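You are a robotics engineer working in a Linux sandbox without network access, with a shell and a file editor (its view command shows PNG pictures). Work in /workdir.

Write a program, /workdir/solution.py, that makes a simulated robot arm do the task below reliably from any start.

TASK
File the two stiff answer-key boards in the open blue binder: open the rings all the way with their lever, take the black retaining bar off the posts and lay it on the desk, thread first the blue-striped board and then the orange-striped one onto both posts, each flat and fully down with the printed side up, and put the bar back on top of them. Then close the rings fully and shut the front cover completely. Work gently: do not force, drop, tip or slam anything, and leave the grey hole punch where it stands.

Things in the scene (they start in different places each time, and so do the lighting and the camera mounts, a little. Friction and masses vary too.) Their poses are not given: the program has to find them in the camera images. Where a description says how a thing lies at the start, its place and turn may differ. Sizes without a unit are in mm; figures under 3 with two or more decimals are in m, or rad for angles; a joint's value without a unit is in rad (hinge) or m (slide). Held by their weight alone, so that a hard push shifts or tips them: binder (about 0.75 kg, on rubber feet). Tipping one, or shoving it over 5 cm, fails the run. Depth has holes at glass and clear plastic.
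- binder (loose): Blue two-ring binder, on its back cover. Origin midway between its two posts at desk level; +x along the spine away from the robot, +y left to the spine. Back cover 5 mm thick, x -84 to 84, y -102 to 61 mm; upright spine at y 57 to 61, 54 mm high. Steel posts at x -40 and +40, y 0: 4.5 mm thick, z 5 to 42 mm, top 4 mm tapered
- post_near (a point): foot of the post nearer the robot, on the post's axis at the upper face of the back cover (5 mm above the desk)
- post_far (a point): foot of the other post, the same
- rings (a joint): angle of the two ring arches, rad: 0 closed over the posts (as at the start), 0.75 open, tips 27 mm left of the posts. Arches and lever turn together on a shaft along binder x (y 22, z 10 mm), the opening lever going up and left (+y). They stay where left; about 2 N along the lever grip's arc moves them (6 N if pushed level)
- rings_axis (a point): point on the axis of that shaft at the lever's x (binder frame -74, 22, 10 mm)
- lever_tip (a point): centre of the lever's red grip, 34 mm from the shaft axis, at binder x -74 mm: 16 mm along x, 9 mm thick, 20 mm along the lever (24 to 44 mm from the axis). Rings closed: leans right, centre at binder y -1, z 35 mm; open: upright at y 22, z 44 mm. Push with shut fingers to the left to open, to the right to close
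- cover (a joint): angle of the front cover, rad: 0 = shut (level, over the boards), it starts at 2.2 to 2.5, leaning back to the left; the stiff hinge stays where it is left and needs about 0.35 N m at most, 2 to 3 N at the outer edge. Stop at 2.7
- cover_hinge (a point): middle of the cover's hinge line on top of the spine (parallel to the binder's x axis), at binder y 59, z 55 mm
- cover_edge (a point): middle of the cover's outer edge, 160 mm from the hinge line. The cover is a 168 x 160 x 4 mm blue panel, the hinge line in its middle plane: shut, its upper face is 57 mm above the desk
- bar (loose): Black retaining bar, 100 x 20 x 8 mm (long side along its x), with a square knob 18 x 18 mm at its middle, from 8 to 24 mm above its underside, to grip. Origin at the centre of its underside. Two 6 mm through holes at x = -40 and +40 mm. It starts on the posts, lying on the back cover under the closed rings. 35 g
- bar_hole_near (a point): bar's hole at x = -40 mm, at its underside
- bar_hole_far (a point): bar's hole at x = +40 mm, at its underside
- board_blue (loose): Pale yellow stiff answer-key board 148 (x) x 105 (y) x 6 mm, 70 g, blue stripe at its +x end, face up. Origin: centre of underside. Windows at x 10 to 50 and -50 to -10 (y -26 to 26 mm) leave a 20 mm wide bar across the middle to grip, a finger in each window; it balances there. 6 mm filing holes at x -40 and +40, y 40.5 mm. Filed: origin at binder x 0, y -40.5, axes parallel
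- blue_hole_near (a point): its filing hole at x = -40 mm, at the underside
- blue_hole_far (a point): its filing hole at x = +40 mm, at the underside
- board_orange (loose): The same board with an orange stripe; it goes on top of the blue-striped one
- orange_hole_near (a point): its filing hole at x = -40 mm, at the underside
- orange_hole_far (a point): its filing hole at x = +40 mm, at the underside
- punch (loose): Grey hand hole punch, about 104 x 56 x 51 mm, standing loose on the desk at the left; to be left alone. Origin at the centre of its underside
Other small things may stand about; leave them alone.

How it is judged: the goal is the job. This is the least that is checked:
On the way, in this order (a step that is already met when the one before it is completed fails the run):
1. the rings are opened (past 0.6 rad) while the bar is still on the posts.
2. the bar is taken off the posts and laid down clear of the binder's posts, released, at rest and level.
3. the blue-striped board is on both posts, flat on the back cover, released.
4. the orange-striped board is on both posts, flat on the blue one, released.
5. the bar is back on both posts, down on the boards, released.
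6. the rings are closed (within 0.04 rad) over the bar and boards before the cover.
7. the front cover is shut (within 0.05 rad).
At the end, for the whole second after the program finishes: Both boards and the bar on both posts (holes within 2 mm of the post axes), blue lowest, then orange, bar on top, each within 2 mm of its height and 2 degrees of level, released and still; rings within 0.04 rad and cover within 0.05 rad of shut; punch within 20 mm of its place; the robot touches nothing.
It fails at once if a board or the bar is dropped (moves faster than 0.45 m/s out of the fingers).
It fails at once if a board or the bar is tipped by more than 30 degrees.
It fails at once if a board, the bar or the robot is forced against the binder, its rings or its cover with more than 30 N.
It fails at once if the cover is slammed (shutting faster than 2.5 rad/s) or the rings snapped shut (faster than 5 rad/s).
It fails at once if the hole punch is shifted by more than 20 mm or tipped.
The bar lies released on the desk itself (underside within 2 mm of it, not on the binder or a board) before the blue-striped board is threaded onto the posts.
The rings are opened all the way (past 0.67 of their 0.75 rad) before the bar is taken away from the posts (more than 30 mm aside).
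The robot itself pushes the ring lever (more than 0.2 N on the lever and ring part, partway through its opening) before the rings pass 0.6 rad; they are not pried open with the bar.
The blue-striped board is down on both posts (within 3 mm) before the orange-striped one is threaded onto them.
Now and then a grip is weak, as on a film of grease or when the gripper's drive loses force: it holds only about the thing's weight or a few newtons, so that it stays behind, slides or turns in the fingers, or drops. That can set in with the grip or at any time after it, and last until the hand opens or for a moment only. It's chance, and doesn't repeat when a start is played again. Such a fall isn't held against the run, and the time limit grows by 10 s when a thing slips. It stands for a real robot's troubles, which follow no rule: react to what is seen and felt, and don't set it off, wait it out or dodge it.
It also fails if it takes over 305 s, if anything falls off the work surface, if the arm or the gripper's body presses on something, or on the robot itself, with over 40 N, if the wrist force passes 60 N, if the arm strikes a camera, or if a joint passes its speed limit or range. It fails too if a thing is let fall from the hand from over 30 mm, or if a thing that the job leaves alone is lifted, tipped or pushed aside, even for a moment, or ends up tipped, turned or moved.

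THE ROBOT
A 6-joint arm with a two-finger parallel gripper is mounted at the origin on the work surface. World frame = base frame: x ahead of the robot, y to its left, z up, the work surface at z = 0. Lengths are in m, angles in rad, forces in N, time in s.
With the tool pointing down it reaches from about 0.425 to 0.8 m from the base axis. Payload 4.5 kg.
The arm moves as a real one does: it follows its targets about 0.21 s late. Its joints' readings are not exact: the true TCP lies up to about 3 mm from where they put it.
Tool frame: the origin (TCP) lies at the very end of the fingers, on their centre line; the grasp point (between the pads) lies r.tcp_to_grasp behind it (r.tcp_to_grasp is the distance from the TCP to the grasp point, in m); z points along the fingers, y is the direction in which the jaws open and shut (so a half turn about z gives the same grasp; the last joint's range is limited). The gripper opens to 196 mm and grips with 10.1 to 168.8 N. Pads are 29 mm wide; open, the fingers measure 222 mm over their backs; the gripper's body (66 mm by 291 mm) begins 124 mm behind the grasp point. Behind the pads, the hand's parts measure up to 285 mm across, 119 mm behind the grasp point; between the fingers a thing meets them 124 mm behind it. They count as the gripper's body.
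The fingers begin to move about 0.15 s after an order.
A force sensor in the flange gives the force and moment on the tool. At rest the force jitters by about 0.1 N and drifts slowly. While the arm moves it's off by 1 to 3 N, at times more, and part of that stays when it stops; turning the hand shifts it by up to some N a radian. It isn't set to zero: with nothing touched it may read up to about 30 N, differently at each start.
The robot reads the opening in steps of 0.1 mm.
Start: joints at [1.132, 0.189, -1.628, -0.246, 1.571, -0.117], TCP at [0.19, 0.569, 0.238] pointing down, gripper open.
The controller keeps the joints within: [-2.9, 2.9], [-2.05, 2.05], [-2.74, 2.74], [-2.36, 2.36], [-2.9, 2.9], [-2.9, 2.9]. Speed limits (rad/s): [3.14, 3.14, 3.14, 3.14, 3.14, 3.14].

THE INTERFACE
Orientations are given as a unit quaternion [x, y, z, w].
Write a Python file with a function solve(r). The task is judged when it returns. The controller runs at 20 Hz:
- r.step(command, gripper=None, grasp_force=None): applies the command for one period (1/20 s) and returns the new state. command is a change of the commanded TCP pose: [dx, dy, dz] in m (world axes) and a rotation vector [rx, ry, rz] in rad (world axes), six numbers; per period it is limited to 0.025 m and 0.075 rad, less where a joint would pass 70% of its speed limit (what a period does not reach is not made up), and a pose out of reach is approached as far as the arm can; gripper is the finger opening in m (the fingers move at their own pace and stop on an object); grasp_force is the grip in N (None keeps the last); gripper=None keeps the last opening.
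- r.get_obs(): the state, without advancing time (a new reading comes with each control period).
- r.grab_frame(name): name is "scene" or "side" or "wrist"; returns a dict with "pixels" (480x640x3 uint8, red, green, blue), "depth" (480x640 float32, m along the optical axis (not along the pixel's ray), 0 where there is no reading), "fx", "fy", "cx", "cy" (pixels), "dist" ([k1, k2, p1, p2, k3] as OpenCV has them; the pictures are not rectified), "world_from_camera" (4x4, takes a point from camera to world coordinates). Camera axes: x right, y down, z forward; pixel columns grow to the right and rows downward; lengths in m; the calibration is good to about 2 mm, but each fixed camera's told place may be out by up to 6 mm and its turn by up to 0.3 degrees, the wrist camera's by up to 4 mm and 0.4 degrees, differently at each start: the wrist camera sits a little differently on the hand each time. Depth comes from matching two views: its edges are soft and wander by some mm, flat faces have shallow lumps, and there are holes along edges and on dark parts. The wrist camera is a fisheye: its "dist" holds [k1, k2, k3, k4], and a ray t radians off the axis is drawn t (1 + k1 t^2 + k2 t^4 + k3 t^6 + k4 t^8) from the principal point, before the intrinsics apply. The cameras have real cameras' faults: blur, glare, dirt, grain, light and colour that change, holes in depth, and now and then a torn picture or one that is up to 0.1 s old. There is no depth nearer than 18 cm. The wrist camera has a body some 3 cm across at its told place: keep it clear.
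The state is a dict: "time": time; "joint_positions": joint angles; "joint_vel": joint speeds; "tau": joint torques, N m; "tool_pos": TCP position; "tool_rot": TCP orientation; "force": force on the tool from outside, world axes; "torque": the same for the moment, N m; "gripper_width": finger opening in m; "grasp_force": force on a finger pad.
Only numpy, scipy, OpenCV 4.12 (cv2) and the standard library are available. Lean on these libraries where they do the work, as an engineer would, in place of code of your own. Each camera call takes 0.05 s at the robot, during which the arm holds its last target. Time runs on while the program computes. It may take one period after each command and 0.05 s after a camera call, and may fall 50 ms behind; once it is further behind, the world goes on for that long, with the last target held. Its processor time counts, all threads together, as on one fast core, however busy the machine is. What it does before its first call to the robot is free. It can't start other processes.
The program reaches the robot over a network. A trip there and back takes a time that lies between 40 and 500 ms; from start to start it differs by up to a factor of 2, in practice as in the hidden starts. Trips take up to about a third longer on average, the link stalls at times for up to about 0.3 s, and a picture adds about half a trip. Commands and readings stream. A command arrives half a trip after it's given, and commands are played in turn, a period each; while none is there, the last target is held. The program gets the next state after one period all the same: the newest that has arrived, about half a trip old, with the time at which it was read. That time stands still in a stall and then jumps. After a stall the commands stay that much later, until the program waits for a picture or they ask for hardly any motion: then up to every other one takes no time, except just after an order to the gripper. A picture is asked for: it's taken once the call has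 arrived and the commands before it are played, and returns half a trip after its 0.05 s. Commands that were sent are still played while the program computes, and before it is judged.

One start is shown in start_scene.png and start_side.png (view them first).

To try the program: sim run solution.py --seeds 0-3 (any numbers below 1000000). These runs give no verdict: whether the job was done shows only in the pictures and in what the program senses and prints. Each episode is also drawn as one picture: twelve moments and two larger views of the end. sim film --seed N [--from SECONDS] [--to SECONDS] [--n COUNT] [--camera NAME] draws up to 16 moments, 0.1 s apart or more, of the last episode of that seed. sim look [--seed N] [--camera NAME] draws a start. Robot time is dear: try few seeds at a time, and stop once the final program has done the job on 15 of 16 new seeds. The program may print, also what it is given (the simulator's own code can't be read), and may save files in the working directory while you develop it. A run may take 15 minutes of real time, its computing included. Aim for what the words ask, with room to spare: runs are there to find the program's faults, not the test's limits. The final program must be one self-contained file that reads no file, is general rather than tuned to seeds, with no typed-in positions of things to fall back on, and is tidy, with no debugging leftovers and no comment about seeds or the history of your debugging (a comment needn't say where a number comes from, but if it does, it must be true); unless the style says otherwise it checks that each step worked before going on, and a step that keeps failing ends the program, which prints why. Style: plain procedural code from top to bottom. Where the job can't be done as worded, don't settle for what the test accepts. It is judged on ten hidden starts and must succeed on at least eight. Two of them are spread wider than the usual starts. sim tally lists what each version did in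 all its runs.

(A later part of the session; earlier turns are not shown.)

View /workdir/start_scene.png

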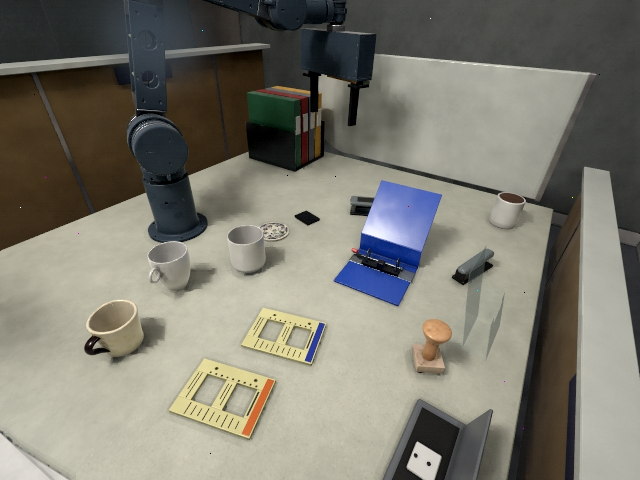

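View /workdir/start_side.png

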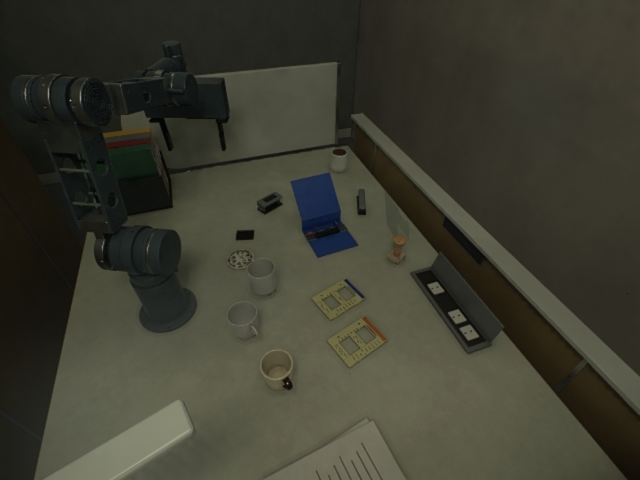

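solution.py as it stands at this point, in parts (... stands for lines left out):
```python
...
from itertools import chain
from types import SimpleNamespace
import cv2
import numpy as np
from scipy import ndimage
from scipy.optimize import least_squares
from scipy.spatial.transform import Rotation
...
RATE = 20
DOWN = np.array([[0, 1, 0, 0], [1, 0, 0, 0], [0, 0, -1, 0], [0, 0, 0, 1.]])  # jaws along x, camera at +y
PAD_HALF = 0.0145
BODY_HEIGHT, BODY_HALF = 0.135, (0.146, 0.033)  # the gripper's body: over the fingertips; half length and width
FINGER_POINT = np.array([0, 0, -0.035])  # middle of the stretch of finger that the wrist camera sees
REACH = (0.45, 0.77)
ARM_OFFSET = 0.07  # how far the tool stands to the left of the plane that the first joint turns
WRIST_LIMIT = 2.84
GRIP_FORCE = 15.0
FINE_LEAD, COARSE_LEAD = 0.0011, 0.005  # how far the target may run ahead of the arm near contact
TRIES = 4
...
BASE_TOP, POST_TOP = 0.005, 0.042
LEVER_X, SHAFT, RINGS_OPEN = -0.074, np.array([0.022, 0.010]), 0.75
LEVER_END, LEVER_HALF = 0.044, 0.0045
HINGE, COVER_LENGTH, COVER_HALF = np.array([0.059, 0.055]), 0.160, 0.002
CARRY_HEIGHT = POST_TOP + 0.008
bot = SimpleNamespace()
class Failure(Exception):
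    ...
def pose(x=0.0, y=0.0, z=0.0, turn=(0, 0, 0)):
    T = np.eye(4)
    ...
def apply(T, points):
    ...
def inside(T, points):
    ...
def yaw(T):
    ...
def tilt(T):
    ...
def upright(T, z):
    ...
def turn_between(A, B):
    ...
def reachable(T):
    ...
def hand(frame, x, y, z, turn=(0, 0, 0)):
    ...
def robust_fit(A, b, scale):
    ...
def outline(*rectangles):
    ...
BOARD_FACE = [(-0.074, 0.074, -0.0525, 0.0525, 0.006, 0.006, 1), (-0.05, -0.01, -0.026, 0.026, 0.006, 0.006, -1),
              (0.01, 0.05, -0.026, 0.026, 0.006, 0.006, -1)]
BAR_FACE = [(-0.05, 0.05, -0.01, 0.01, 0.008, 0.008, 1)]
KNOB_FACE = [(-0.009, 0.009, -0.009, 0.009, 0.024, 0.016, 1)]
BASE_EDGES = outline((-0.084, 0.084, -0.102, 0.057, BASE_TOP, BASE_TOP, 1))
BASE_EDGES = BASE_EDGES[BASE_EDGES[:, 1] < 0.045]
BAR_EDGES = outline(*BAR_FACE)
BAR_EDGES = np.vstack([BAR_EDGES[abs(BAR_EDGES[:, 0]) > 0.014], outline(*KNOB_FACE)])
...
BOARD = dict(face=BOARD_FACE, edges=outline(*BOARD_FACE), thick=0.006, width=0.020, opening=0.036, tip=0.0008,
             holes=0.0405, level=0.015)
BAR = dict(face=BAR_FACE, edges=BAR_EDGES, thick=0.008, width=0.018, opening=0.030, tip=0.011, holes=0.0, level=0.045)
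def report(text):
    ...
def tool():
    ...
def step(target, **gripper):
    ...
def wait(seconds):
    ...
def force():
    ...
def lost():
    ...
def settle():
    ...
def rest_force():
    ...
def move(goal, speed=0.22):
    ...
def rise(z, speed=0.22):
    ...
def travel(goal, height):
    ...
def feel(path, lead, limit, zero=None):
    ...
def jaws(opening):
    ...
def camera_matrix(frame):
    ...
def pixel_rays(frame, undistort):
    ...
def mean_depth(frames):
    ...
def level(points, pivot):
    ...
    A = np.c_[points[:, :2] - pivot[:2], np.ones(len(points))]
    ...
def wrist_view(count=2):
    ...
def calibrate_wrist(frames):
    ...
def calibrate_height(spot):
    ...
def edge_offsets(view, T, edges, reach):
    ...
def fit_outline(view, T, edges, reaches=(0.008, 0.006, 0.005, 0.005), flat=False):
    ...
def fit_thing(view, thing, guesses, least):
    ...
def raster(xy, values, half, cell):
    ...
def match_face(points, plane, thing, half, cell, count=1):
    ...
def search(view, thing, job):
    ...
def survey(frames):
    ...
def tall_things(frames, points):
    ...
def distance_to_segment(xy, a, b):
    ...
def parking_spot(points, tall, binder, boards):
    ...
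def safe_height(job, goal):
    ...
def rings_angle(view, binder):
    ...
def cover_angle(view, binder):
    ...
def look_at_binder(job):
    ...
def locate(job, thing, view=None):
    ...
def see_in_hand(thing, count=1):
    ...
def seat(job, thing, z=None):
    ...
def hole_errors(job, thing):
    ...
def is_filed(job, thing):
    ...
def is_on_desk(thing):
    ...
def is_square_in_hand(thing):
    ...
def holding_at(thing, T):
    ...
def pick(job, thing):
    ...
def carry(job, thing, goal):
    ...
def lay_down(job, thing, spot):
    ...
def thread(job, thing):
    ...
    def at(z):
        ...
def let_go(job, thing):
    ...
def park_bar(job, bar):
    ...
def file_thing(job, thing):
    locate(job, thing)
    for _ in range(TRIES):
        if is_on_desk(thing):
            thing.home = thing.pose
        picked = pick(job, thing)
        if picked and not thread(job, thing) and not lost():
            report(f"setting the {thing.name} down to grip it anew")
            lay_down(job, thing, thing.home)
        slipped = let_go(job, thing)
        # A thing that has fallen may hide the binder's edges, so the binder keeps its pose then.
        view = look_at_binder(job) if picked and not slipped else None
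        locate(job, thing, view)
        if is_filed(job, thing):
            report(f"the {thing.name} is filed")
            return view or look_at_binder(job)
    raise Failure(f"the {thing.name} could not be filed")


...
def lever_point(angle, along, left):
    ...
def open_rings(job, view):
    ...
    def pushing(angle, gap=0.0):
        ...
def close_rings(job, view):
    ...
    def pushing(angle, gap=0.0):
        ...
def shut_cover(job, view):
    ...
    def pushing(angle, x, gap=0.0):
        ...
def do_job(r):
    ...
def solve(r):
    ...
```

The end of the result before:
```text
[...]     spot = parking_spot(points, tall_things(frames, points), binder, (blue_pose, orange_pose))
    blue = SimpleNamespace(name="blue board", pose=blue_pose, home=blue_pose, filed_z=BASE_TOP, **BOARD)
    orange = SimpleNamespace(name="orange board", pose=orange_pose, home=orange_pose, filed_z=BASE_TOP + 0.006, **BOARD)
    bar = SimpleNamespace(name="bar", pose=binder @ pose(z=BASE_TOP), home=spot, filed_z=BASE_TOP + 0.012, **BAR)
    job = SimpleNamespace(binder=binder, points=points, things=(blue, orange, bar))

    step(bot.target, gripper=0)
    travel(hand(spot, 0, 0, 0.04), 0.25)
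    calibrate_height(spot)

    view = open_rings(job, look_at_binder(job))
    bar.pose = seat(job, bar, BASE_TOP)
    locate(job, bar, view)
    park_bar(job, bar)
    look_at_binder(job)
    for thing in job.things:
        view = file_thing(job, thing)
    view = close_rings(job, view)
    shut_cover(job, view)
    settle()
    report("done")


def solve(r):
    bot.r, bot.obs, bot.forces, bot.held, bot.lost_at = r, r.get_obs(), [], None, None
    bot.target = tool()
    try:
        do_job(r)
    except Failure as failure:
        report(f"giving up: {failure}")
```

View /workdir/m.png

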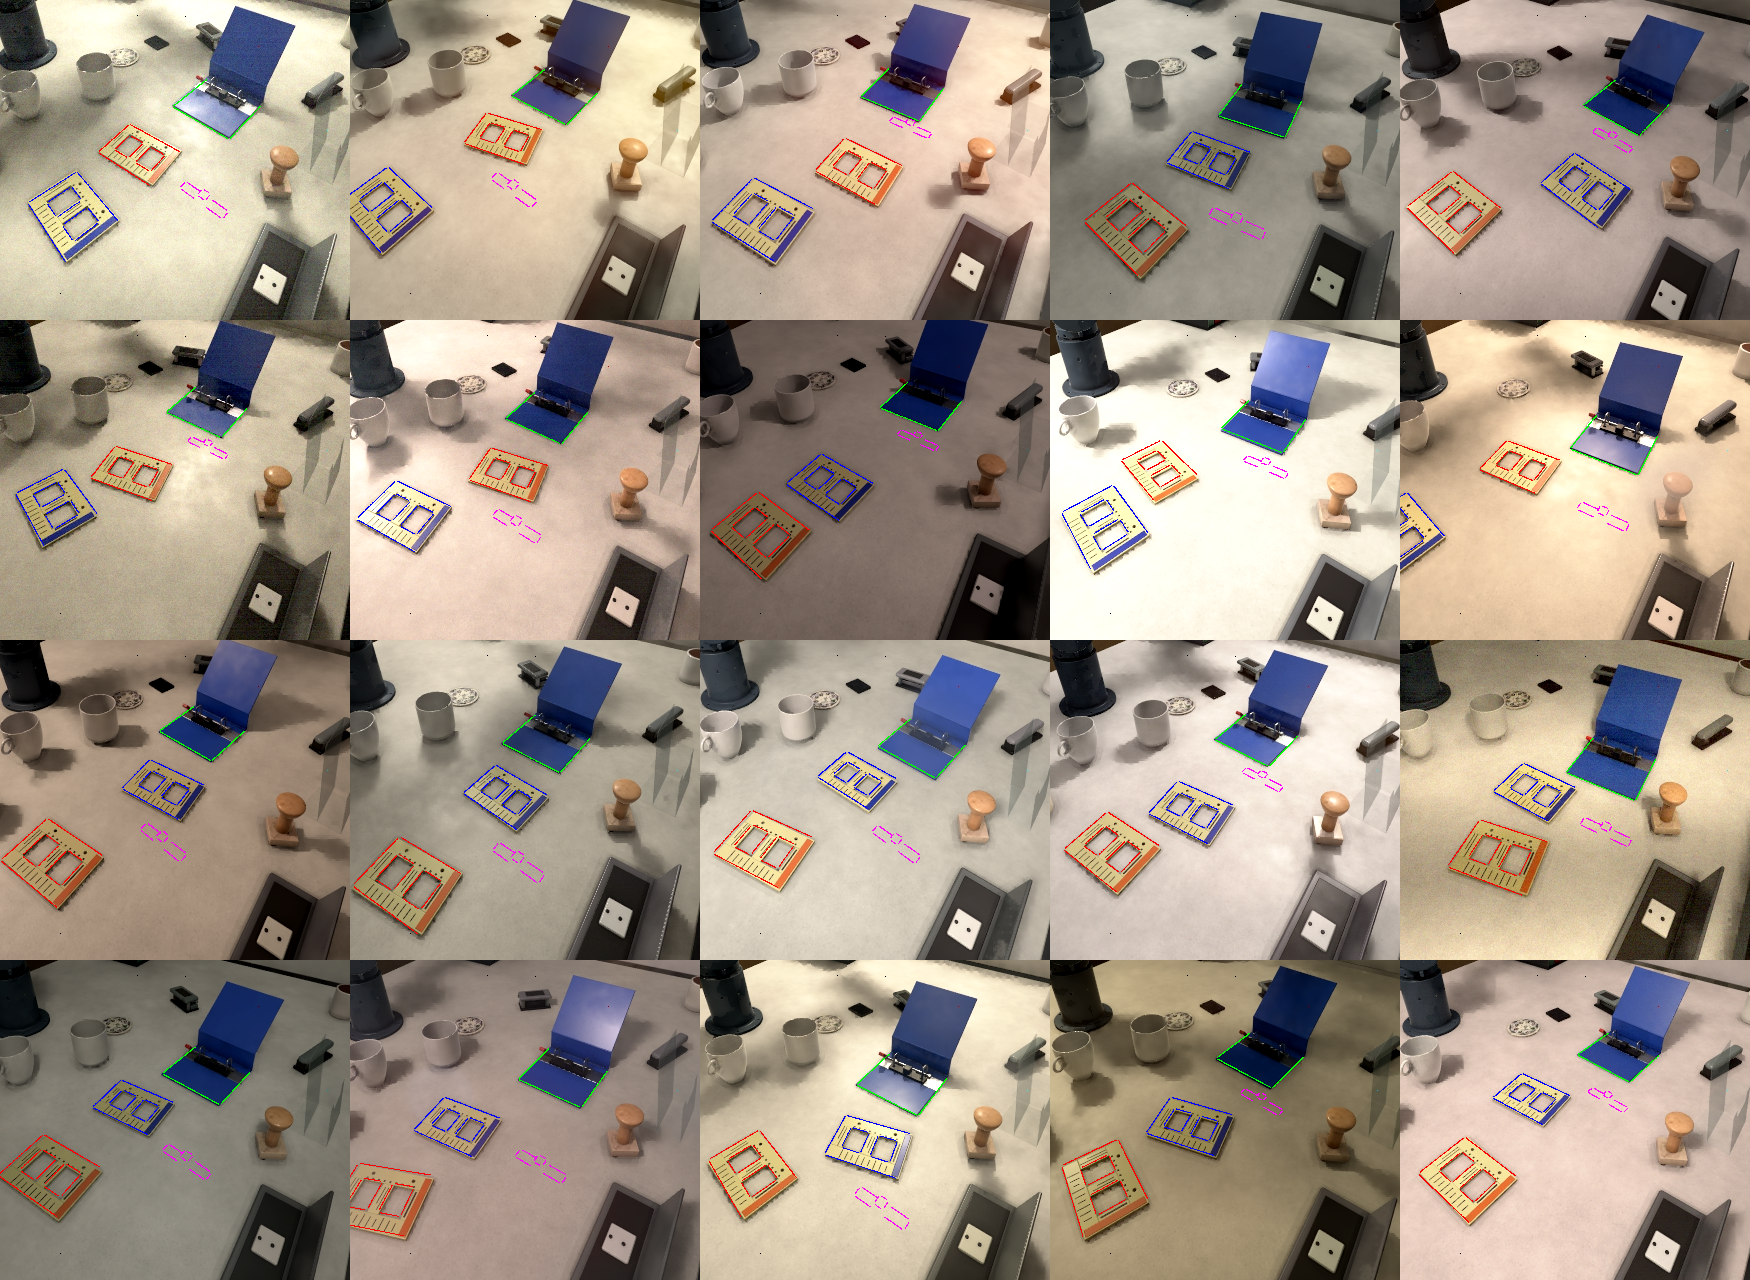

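```bash
cd /workdir; sed -i 's|            report(f"the {thing.name} is filed")|            report(f"the {thing.name} is filed, its holes within {abs(hole_errors(job, thing)).max() * 1e3:.1f} mm")|' src.py; grep -v '#DBG' src.py > solution.py; awk 'length>120' solution.py; time sim run solution.py --seeds 100-103 | tee f1.txt
```

```text
seed 100: ran (204.19 s, 1.14 s of it while the program computed)
  peaks (forces smoothed over 0.04 s; joint_speed as a share of its limit): {'wrist_N': 18.38, 'joint_speed': 0.22}
  printed:
      37.6 s  rings at 0.75 rad
      60.8 s  the bar lies on the desk
     100.5 s  the blue board is filed, its holes within 0.6 mm
     133.7 s  the orange board is filed, its holes within 0.5 mm
     165.2 s  the bar is filed, its holes within 0.7 mm
     181.8 s  rings at 0.01 rad
     202.5 s  cover at 0.007 rad
     202.6 s  done
seed 101: ran (186.23 s, 1.15 s of it while the program computed)
  peaks (forces smoothed over 0.04 s; joint_speed as a share of its limit): {'wrist_N': 19.23, 'joint_speed': 0.21}
  printed:
      34.8 s  rings at 0.74 rad
      55.8 s  the bar lies on the desk
      92.3 s  the blue board is filed, its holes within 0.6 mm
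     122.3 s  the orange board is filed, its holes within 0.5 mm
     150.6 s  the bar is filed, its holes within 0.9 mm
     166.4 s  rings at -0.01 rad
     184.6 s  cover at 0.007 rad
     184.7 s  done
seed 102: ran (187.94 s, 1.61 s of it while the program computed)
  peaks (forces smoothed over 0.04 s; joint_speed as a share of its limit): {'wrist_N': 17.5, 'joint_speed': 0.22}
  printed:
      34.0 s  rings at 0.75 rad
      56.6 s  the bar lies on the desk
      89.6 s  the blue board is filed, its holes within 0.6 mm
     122.5 s  the orange board is filed, its holes within 0.6 mm
     153.2 s  the bar is filed, its holes within 1.0 mm
     168.5 s  rings at -0.01 rad
     186.4 s  cover at 0.007 rad
     186.4 s  done
seed 103: ran (185.55 s, 1.03 s of it while the program computed)
  peaks (forces smoothed over 0.04 s; joint_speed as a share of its limit): {'wrist_N': 17.58, 'joint_speed': 0.2}
  printed:
      35.0 s  rings at 0.74 rad
      57.2 s  the bar lies on the desk
      89.9 s  the blue board is filed, its holes within 0.6 mm
     121.4 s  the orange board is filed, its holes within 0.5 mm
     151.3 s  the bar is filed, its holes within 0.9 mm
     166.5 s  rings at -0.00 rad
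     184.0 s  cover at 0.008 rad
     184.0 s  done
seed 100 drawn, picture: /workdir/pics/film_39_100.png
seed 101 drawn, picture: /workdir/pics/film_39_101.png
seed 102 drawn, picture: /workdir/pics/film_39_102.png
seed 103 drawn, picture: /workdir/pics/film_39_103.png
4 run

real	8m29.477s
user	0m0.044s
sys	0m0.026s
```

View /workdir/pics/film_39_100.png

```bash
cd /workdir; for r in 104-107 108-111 112-115; do sim run solution.py --seeds $r; done | tee f2.txt
```

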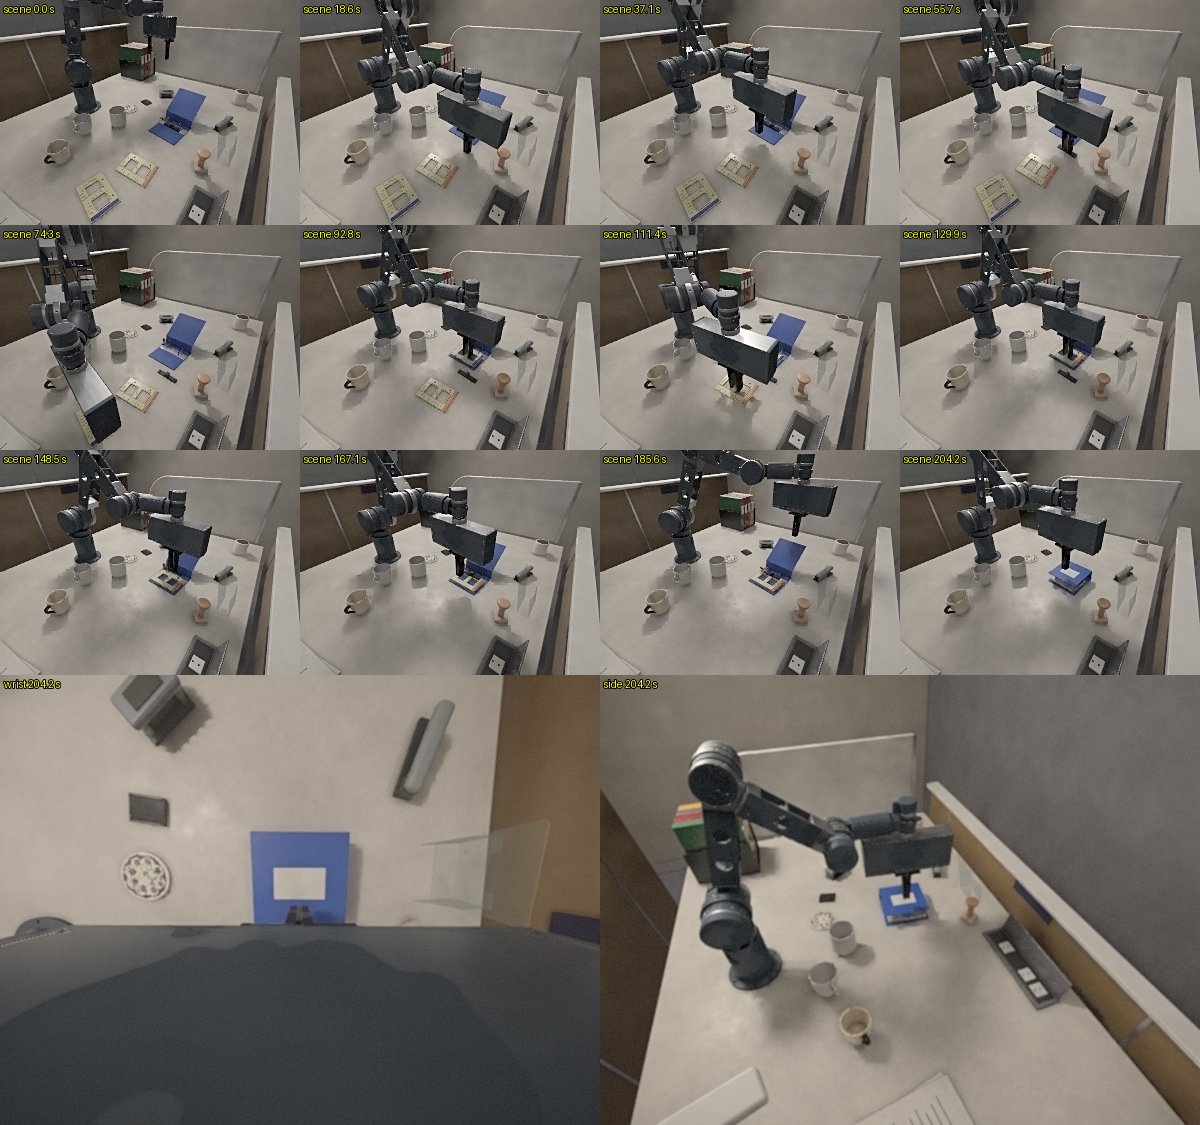

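```text
seed 104: ran (193.56 s, 1.97 s of it while the program computed)
  peaks (forces smoothed over 0.04 s; joint_speed as a share of its limit): {'wrist_N': 17.07, 'joint_speed': 0.22}
  printed:
      32.5 s  rings at 0.75 rad
      40.3 s  the bar slipped out of the fingers
      50.6 s  the bar slipped out of the fingers
      73.0 s  the bar lies on the desk
     106.1 s  the blue board is filed, its holes within 0.6 mm
     133.8 s  the orange board is filed, its holes within 1.1 mm
     160.3 s  the bar is filed, its holes within 0.5 mm
     175.2 s  rings at -0.00 rad
     192.0 s  cover at 0.007 rad
     192.1 s  done
seed 105: ran (173.77 s, 1.66 s of it while the program computed)
  peaks (forces smoothed over 0.04 s; joint_speed as a share of its limit): {'wrist_N': 17.75, 'joint_speed': 0.22}
  printed:
      33.5 s  rings at 0.75 rad
      53.0 s  the bar lies on the desk
      83.9 s  the blue board is filed, its holes within 0.3 mm
     114.8 s  the orange board is filed, its holes within 0.6 mm
     141.0 s  the bar is filed, its holes within 1.0 mm
     155.3 s  rings at -0.01 rad
     172.2 s  cover at 0.005 rad
     172.3 s  done
seed 106: ran (191.47 s, 1.78 s of it while the program computed)
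  peaks (forces smoothed over 0.04 s; joint_speed as a share of its limit): {'wrist_N': 15.21, 'joint_speed': 0.21}
  printed:
      35.3 s  rings at 0.74 rad
      43.4 s  the bar slipped out of the fingers
      67.2 s  the bar lies on the desk
     101.6 s  the blue board is filed, its holes within 0.6 mm
     130.2 s  the orange board is filed, its holes within 0.5 mm
     158.2 s  the bar is filed, its holes within 1.0 mm
     172.6 s  rings at -0.01 rad
     189.9 s  cover at 0.008 rad
     190.0 s  done
seed 107: ran (191.04 s, 1.54 s of it while the program computed)
  peaks (forces smoothed over 0.04 s; joint_speed as a share of its limit): {'wrist_N': 15.73, 'joint_speed': 0.21}
  printed:
      34.7 s  rings at 0.75 rad
      56.6 s  the bar lies on the desk
      94.3 s  the blue board is filed, its holes within 0.6 mm
     124.4 s  the orange board is filed, its holes within 0.5 mm
     154.1 s  the bar is filed, its holes within 0.8 mm
     169.3 s  rings at 0.00 rad
     189.4 s  cover at 0.007 rad
     189.5 s  done
seed 104 drawn, picture: /workdir/pics/film_43_104.png
seed 105 drawn, picture: /workdir/pics/film_43_105.png
seed 106 drawn, picture: /workdir/pics/film_43_106.png
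seed 107 drawn, picture: /workdir/pics/film_43_107.png
4 run
seed 108: ran (178.16 s, 2.18 s of it while the program computed)
  peaks (forces smoothed over 0.04 s; joint_speed as a share of its limit): {'wrist_N': 16.4, 'joint_speed': 0.22}
  printed:
      32.2 s  rings at 0.75 rad
      53.2 s  the bar lies on the desk
      84.8 s  the blue board is filed, its holes within 0.6 mm
     116.7 s  the orange board is filed, its holes within 0.7 mm
     145.2 s  the bar is filed, its holes within 0.5 mm
     159.4 s  rings at -0.00 rad
     176.6 s  cover at 0.008 rad
     176.7 s  done
seed 109: ran (200.27 s, 1.82 s of it while the program computed)
  peaks (forces smoothed over 0.04 s; joint_speed as a share of its limit): {'wrist_N': 19.06, 'joint_speed': 0.22}
  printed:
      34.8 s  rings at 0.76 rad
      43.2 s  the bar slipped out of the fingers
      67.6 s  the bar lies on the desk
     105.1 s  the blue board is filed, its holes within 0.4 mm
     136.2 s  the orange board is filed, its holes within 0.5 mm
     164.8 s  the bar is filed, its holes within 1.2 mm
     180.5 s  rings at -0.01 rad
     198.7 s  cover at 0.005 rad
     198.7 s  done
seed 110: ran (189.62 s, 1.88 s of it while the program computed)
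  peaks (forces smoothed over 0.04 s; joint_speed as a share of its limit): {'wrist_N': 13.95, 'joint_speed': 0.22}
  printed:
      36.4 s  rings at 0.74 rad
      59.6 s  the bar lies on the desk
      95.5 s  the blue board is filed, its holes within 0.3 mm
     124.0 s  the orange board is filed, its holes within 0.7 mm
     155.6 s  the bar is filed, its holes within 1.4 mm
     170.5 s  rings at -0.01 rad
     188.1 s  cover at 0.005 rad
     188.1 s  done
seed 111: ran (197.57 s, 1.7 s of it while the program computed)
  peaks (forces smoothed over 0.04 s; joint_speed as a share of its limit): {'wrist_N': 15.17, 'joint_speed': 0.22}
  printed:
      35.6 s  rings at 0.75 rad
      57.4 s  the bar lies on the desk
      93.4 s  the blue board is filed, its holes within 0.5 mm
     122.2 s  the orange board is filed, its holes within 0.8 mm
     132.8 s  the bar slipped out of the fingers
     162.5 s  the bar is filed, its holes within 0.9 mm
     177.9 s  rings at -0.02 rad
     196.0 s  cover at 0.008 rad
     196.1 s  done
seed 108 drawn, picture: /workdir/pics/film_47_108.png
seed 109 drawn, picture: /workdir/pics/film_47_109.png
seed 110 drawn, picture: /workdir/pics/film_47_110.png
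seed 111 drawn, picture: /workdir/pics/film_47_111.png
4 run
seed 112: ran (195.3 s, 2.12 s of it while the program computed)
  peaks (forces smoothed over 0.04 s; joint_speed as a share of its limit): {'wrist_N': 16.6, 'joint_speed': 0.25}
  printed:
      38.2 s  rings at 0.73 rad
      61.0 s  the bar lies on the desk
      95.3 s  the blue board is filed, its holes within 0.5 mm
     128.2 s  the orange board is filed, its holes within 0.7 mm
     159.5 s  the bar is filed, its holes within 0.9 mm
     175.4 s  rings at -0.01 rad
     193.7 s  cover at 0.006 rad
     193.8 s  done
seed 113: ran (215.82 s, 1.94 s of it while the program computed)
  peaks (forces smoothed over 0.04 s; joint_speed as a share of its limit): {'wrist_N': 18.41, 'joint_speed': 0.21}
  printed:
      36.7 s  rings at 0.74 rad
      58.5 s  the bar lies on the desk
      93.2 s  the blue board is filed, its holes within 0.6 mm
     127.1 s  the orange board is filed, its holes within 0.7 mm
     138.9 s  setting the bar down to grip it anew
     179.7 s  the bar is filed, its holes within 0.8 mm
     195.3 s  rings at 0.00 rad
     214.2 s  cover at 0.008 rad
     214.3 s  done
seed 114: ran (187.32 s, 1.95 s of it while the program computed)
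  peaks (forces smoothed over 0.04 s; joint_speed as a share of its limit): {'wrist_N': 17.86, 'joint_speed': 0.2}
  printed:
      33.9 s  rings at 0.74 rad
      55.5 s  the bar lies on the desk
      89.0 s  the blue board is filed, its holes within 0.6 mm
     122.1 s  the orange board is filed, its holes within 0.5 mm
     151.0 s  the bar is filed, its holes within 1.0 mm
     166.6 s  rings at 0.00 rad
     185.7 s  cover at 0.008 rad
     185.8 s  done
seed 115: ran (223.22 s, 1.48 s of it while the program computed)
  peaks (forces smoothed over 0.04 s; joint_speed as a share of its limit): {'wrist_N': 19.56, 'joint_speed': 0.21}
  printed:
      33.3 s  rings at 0.76 rad
      56.6 s  the bar lies on the desk
      96.2 s  the blue board is filed, its holes within 0.6 mm
     108.0 s  the orange board slipped out of the fingers
     141.6 s  the orange board is filed, its holes within 0.5 mm
     152.7 s  the bar slipped out of the fingers
     184.8 s  the bar is filed, its holes within 0.5 mm
     201.6 s  rings at 0.00 rad
     221.6 s  cover at 0.009 rad
     221.6 s  done
seed 112 drawn, picture: /workdir/pics/film_51_112.png
seed 113 drawn, picture: /workdir/pics/film_51_113.png
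seed 114 drawn, picture: /workdir/pics/film_51_114.png
seed 115 drawn, picture: /workdir/pics/film_51_115.png
4 run
```

```bash
cd /workdir; python3 - <<'E'
import cv2,glob,numpy as np
rows=[]
for s in range(100,116):
    im=cv2.imread(glob.glob(f'pics/film_*_{s}.png')[0]);t=lambda k:im[k//4*225:k//4*225+225,k%4*300:k%4*300+300]
    r=np.hstack([t(0),t(5),t(11)]).copy();cv2.putText(r,str(s),(5,215),0,.6,(0,0,255),2);rows.append(r)
for k in (0,1): cv2.imwrite(f'm{k}.png',np.vstack([np.hstack(rows[i:i+2]) for i in range(8*k,8*k+8,2)]))
E
sim film --seed 113 --from 134 --to 150 --n 12 --camera wrist; sim tally solution.py; grep -n "DBG\|seed\|import\|open(" solution.py
```

View /workdir/m0.png

View /workdir/m1.png

```text
picture: /workdir/pics/part_3_113.png
version 1, p0.py: 1 runs, on seeds 0; peak wrist force 0 N, highest fall 0 mm, largest shift of a thing to be left alone 0 mm
version 2, p1.py: 1 runs, on seeds 0; peak wrist force 23 N, highest fall 0 mm, largest shift of a thing to be left alone 0 mm
version 3, p2.py: 20 runs, on seeds 0-19; peak wrist force 0 N, highest fall 0 mm, largest shift of a thing to be left alone 0 mm
version 4, dev.py: 1 runs, on seeds 0; peak wrist force 20 N, highest fall 0 mm, largest shift of a thing to be left alone 0 mm
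version 5, dev.py: 3 runs, on seeds 1-3; peak wrist force 20 N, highest fall 0 mm, largest shift of a thing to be left alone 0 mm
version 6, dev.py: 3 runs, on seeds 4-6; peak wrist force 30 N, highest fall 28 mm, largest shift of a thing to be left alone 0 mm
version 7, dev.py: 2 runs, on seeds 4,6; peak wrist force 51 N, highest fall 27 mm, largest shift of a thing to be left alone 0 mm
version 8, dev.py: 3 runs, on seeds 17-19; peak wrist force 18 N, highest fall 0 mm, largest shift of a thing to be left alone 0 mm
version 9, dev2.py: 1 runs, on seeds 16; peak wrist force 15 N, highest fall 0 mm, largest shift of a thing to be left alone 0 mm
version 10, solution.py as it stands: 16 runs, on seeds 100-115; peak wrist force 20 N, highest fall 0 mm, largest shift of a thing to be left alone 0 mm
6:from itertools import chain
7:from types import SimpleNamespace
9:import cv2
10:import numpy as np
11:from scipy import ndimage
12:from scipy.optimize import least_squares
13:from scipy.spatial.transform import Rotation
```

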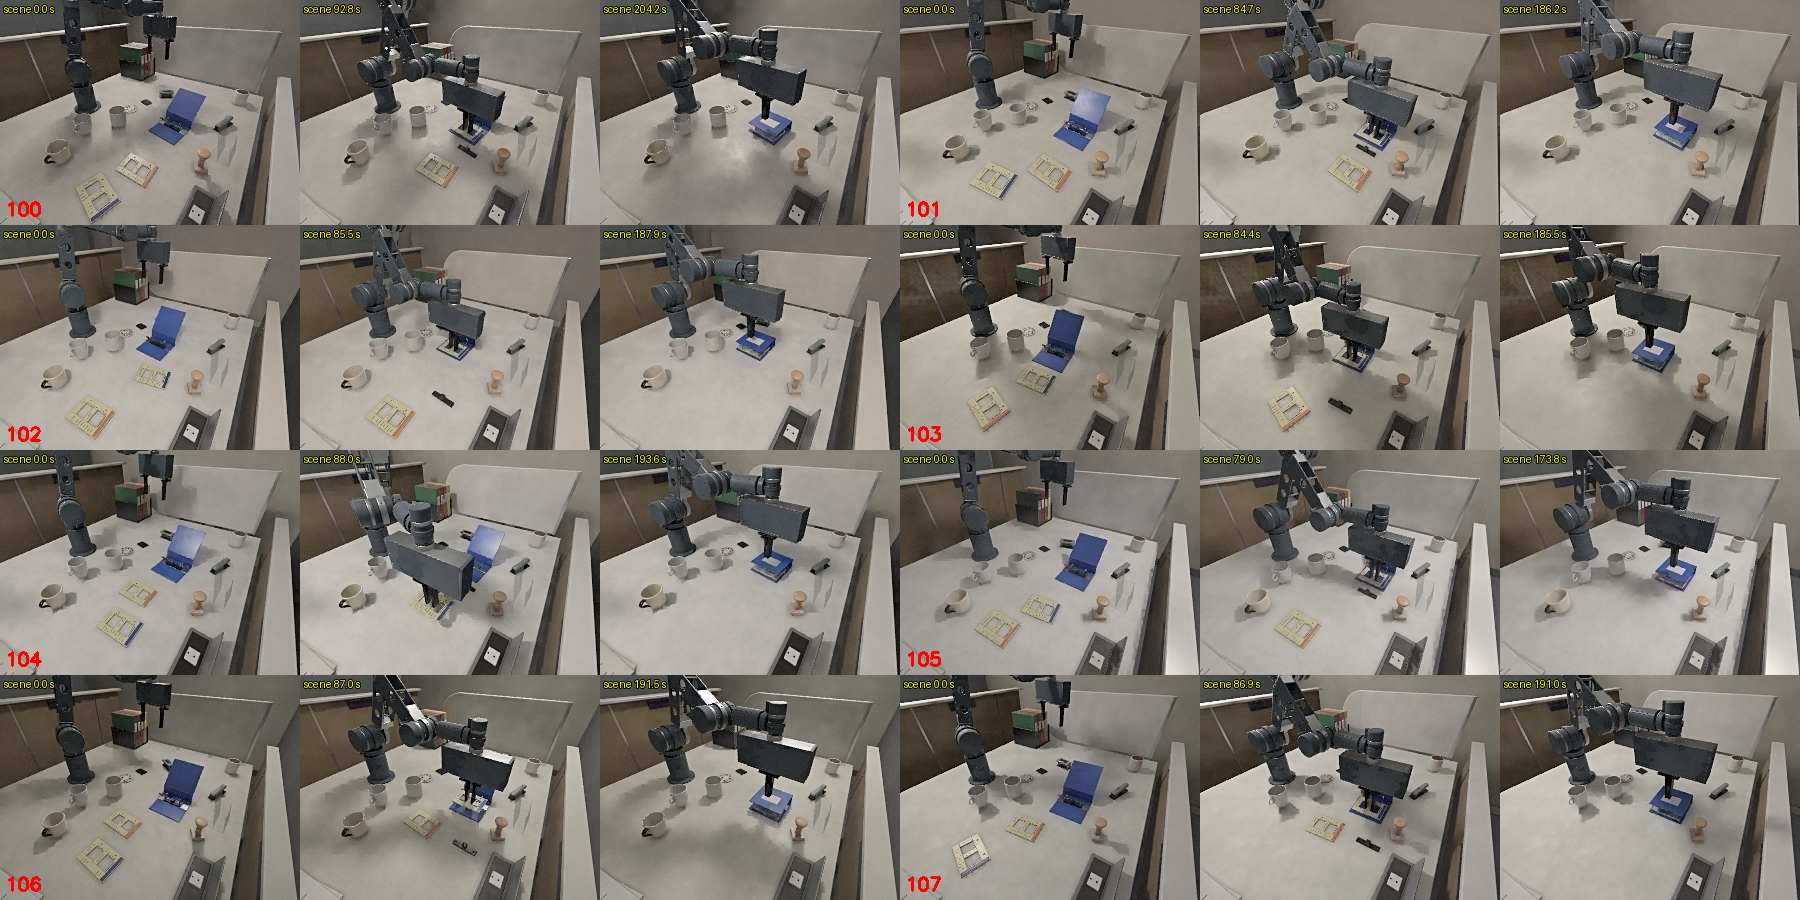

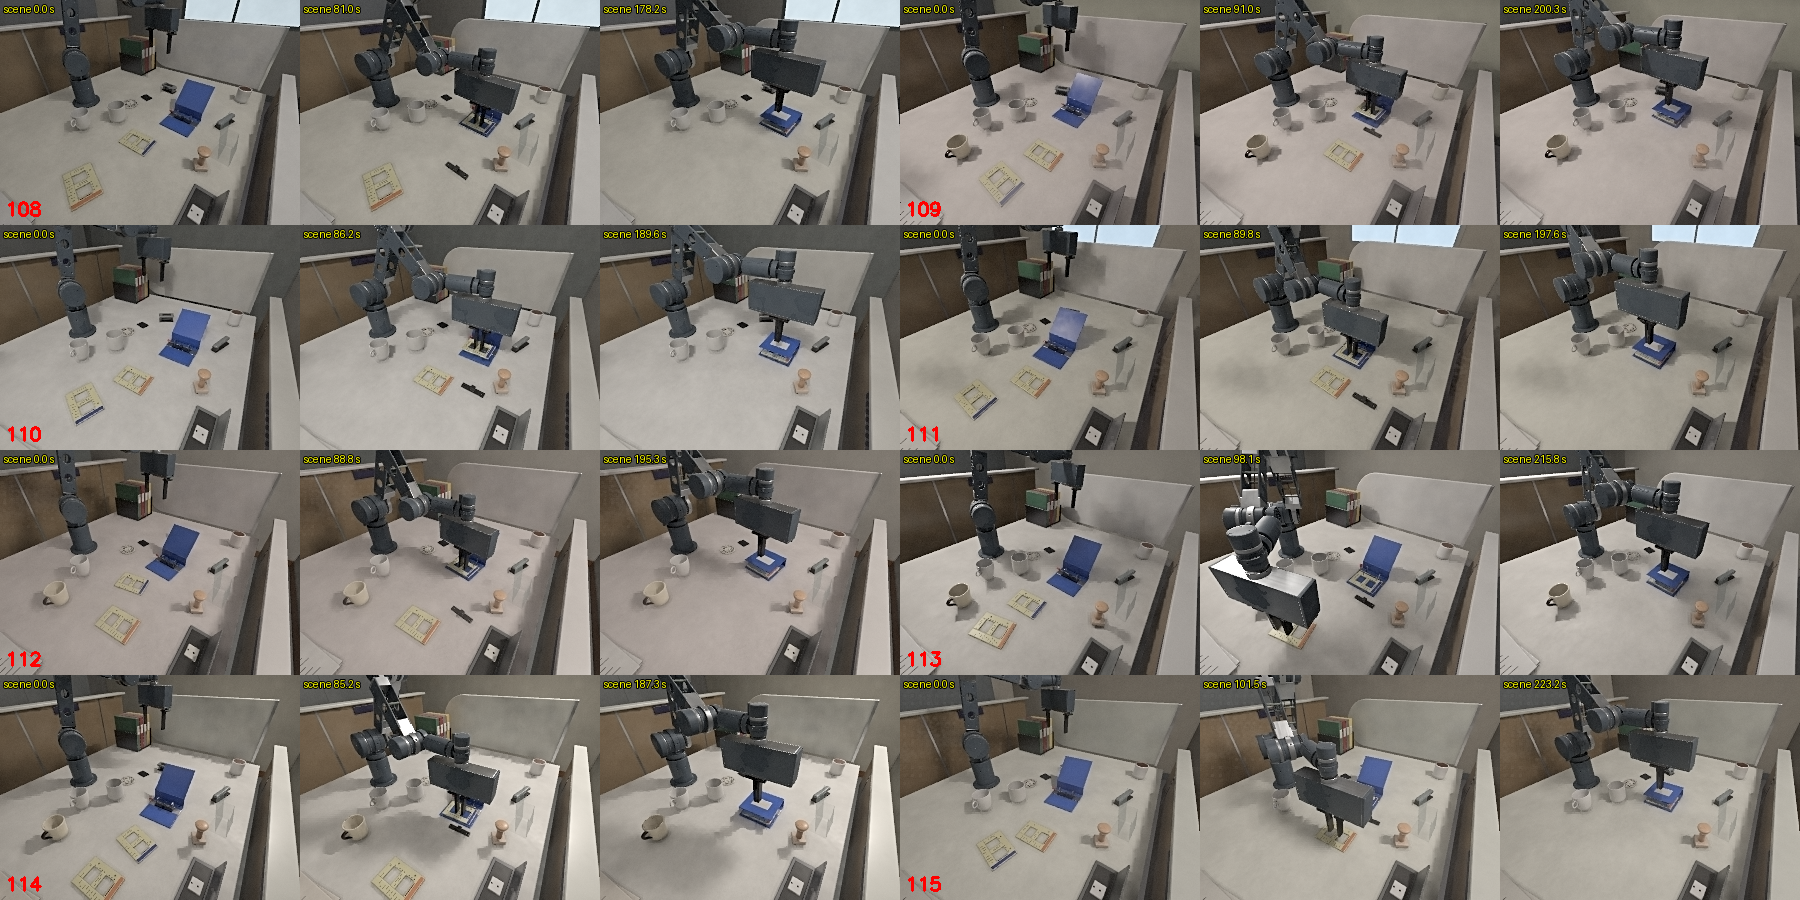

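View /workdir/pics/part_3_113.png

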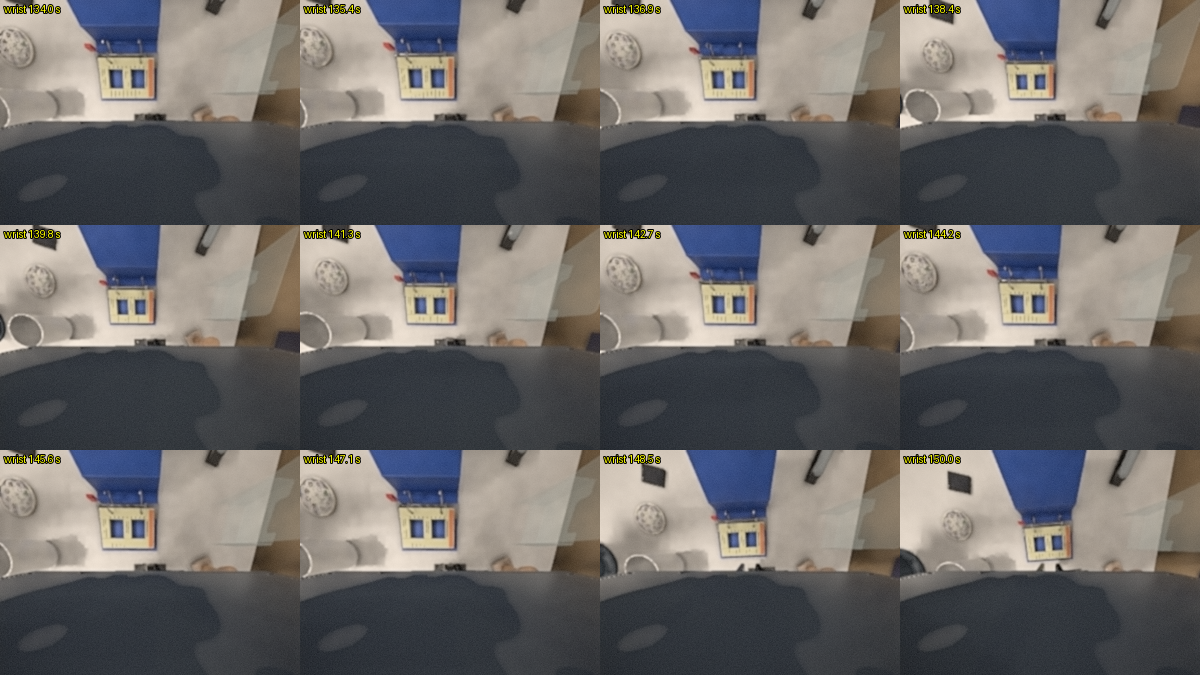

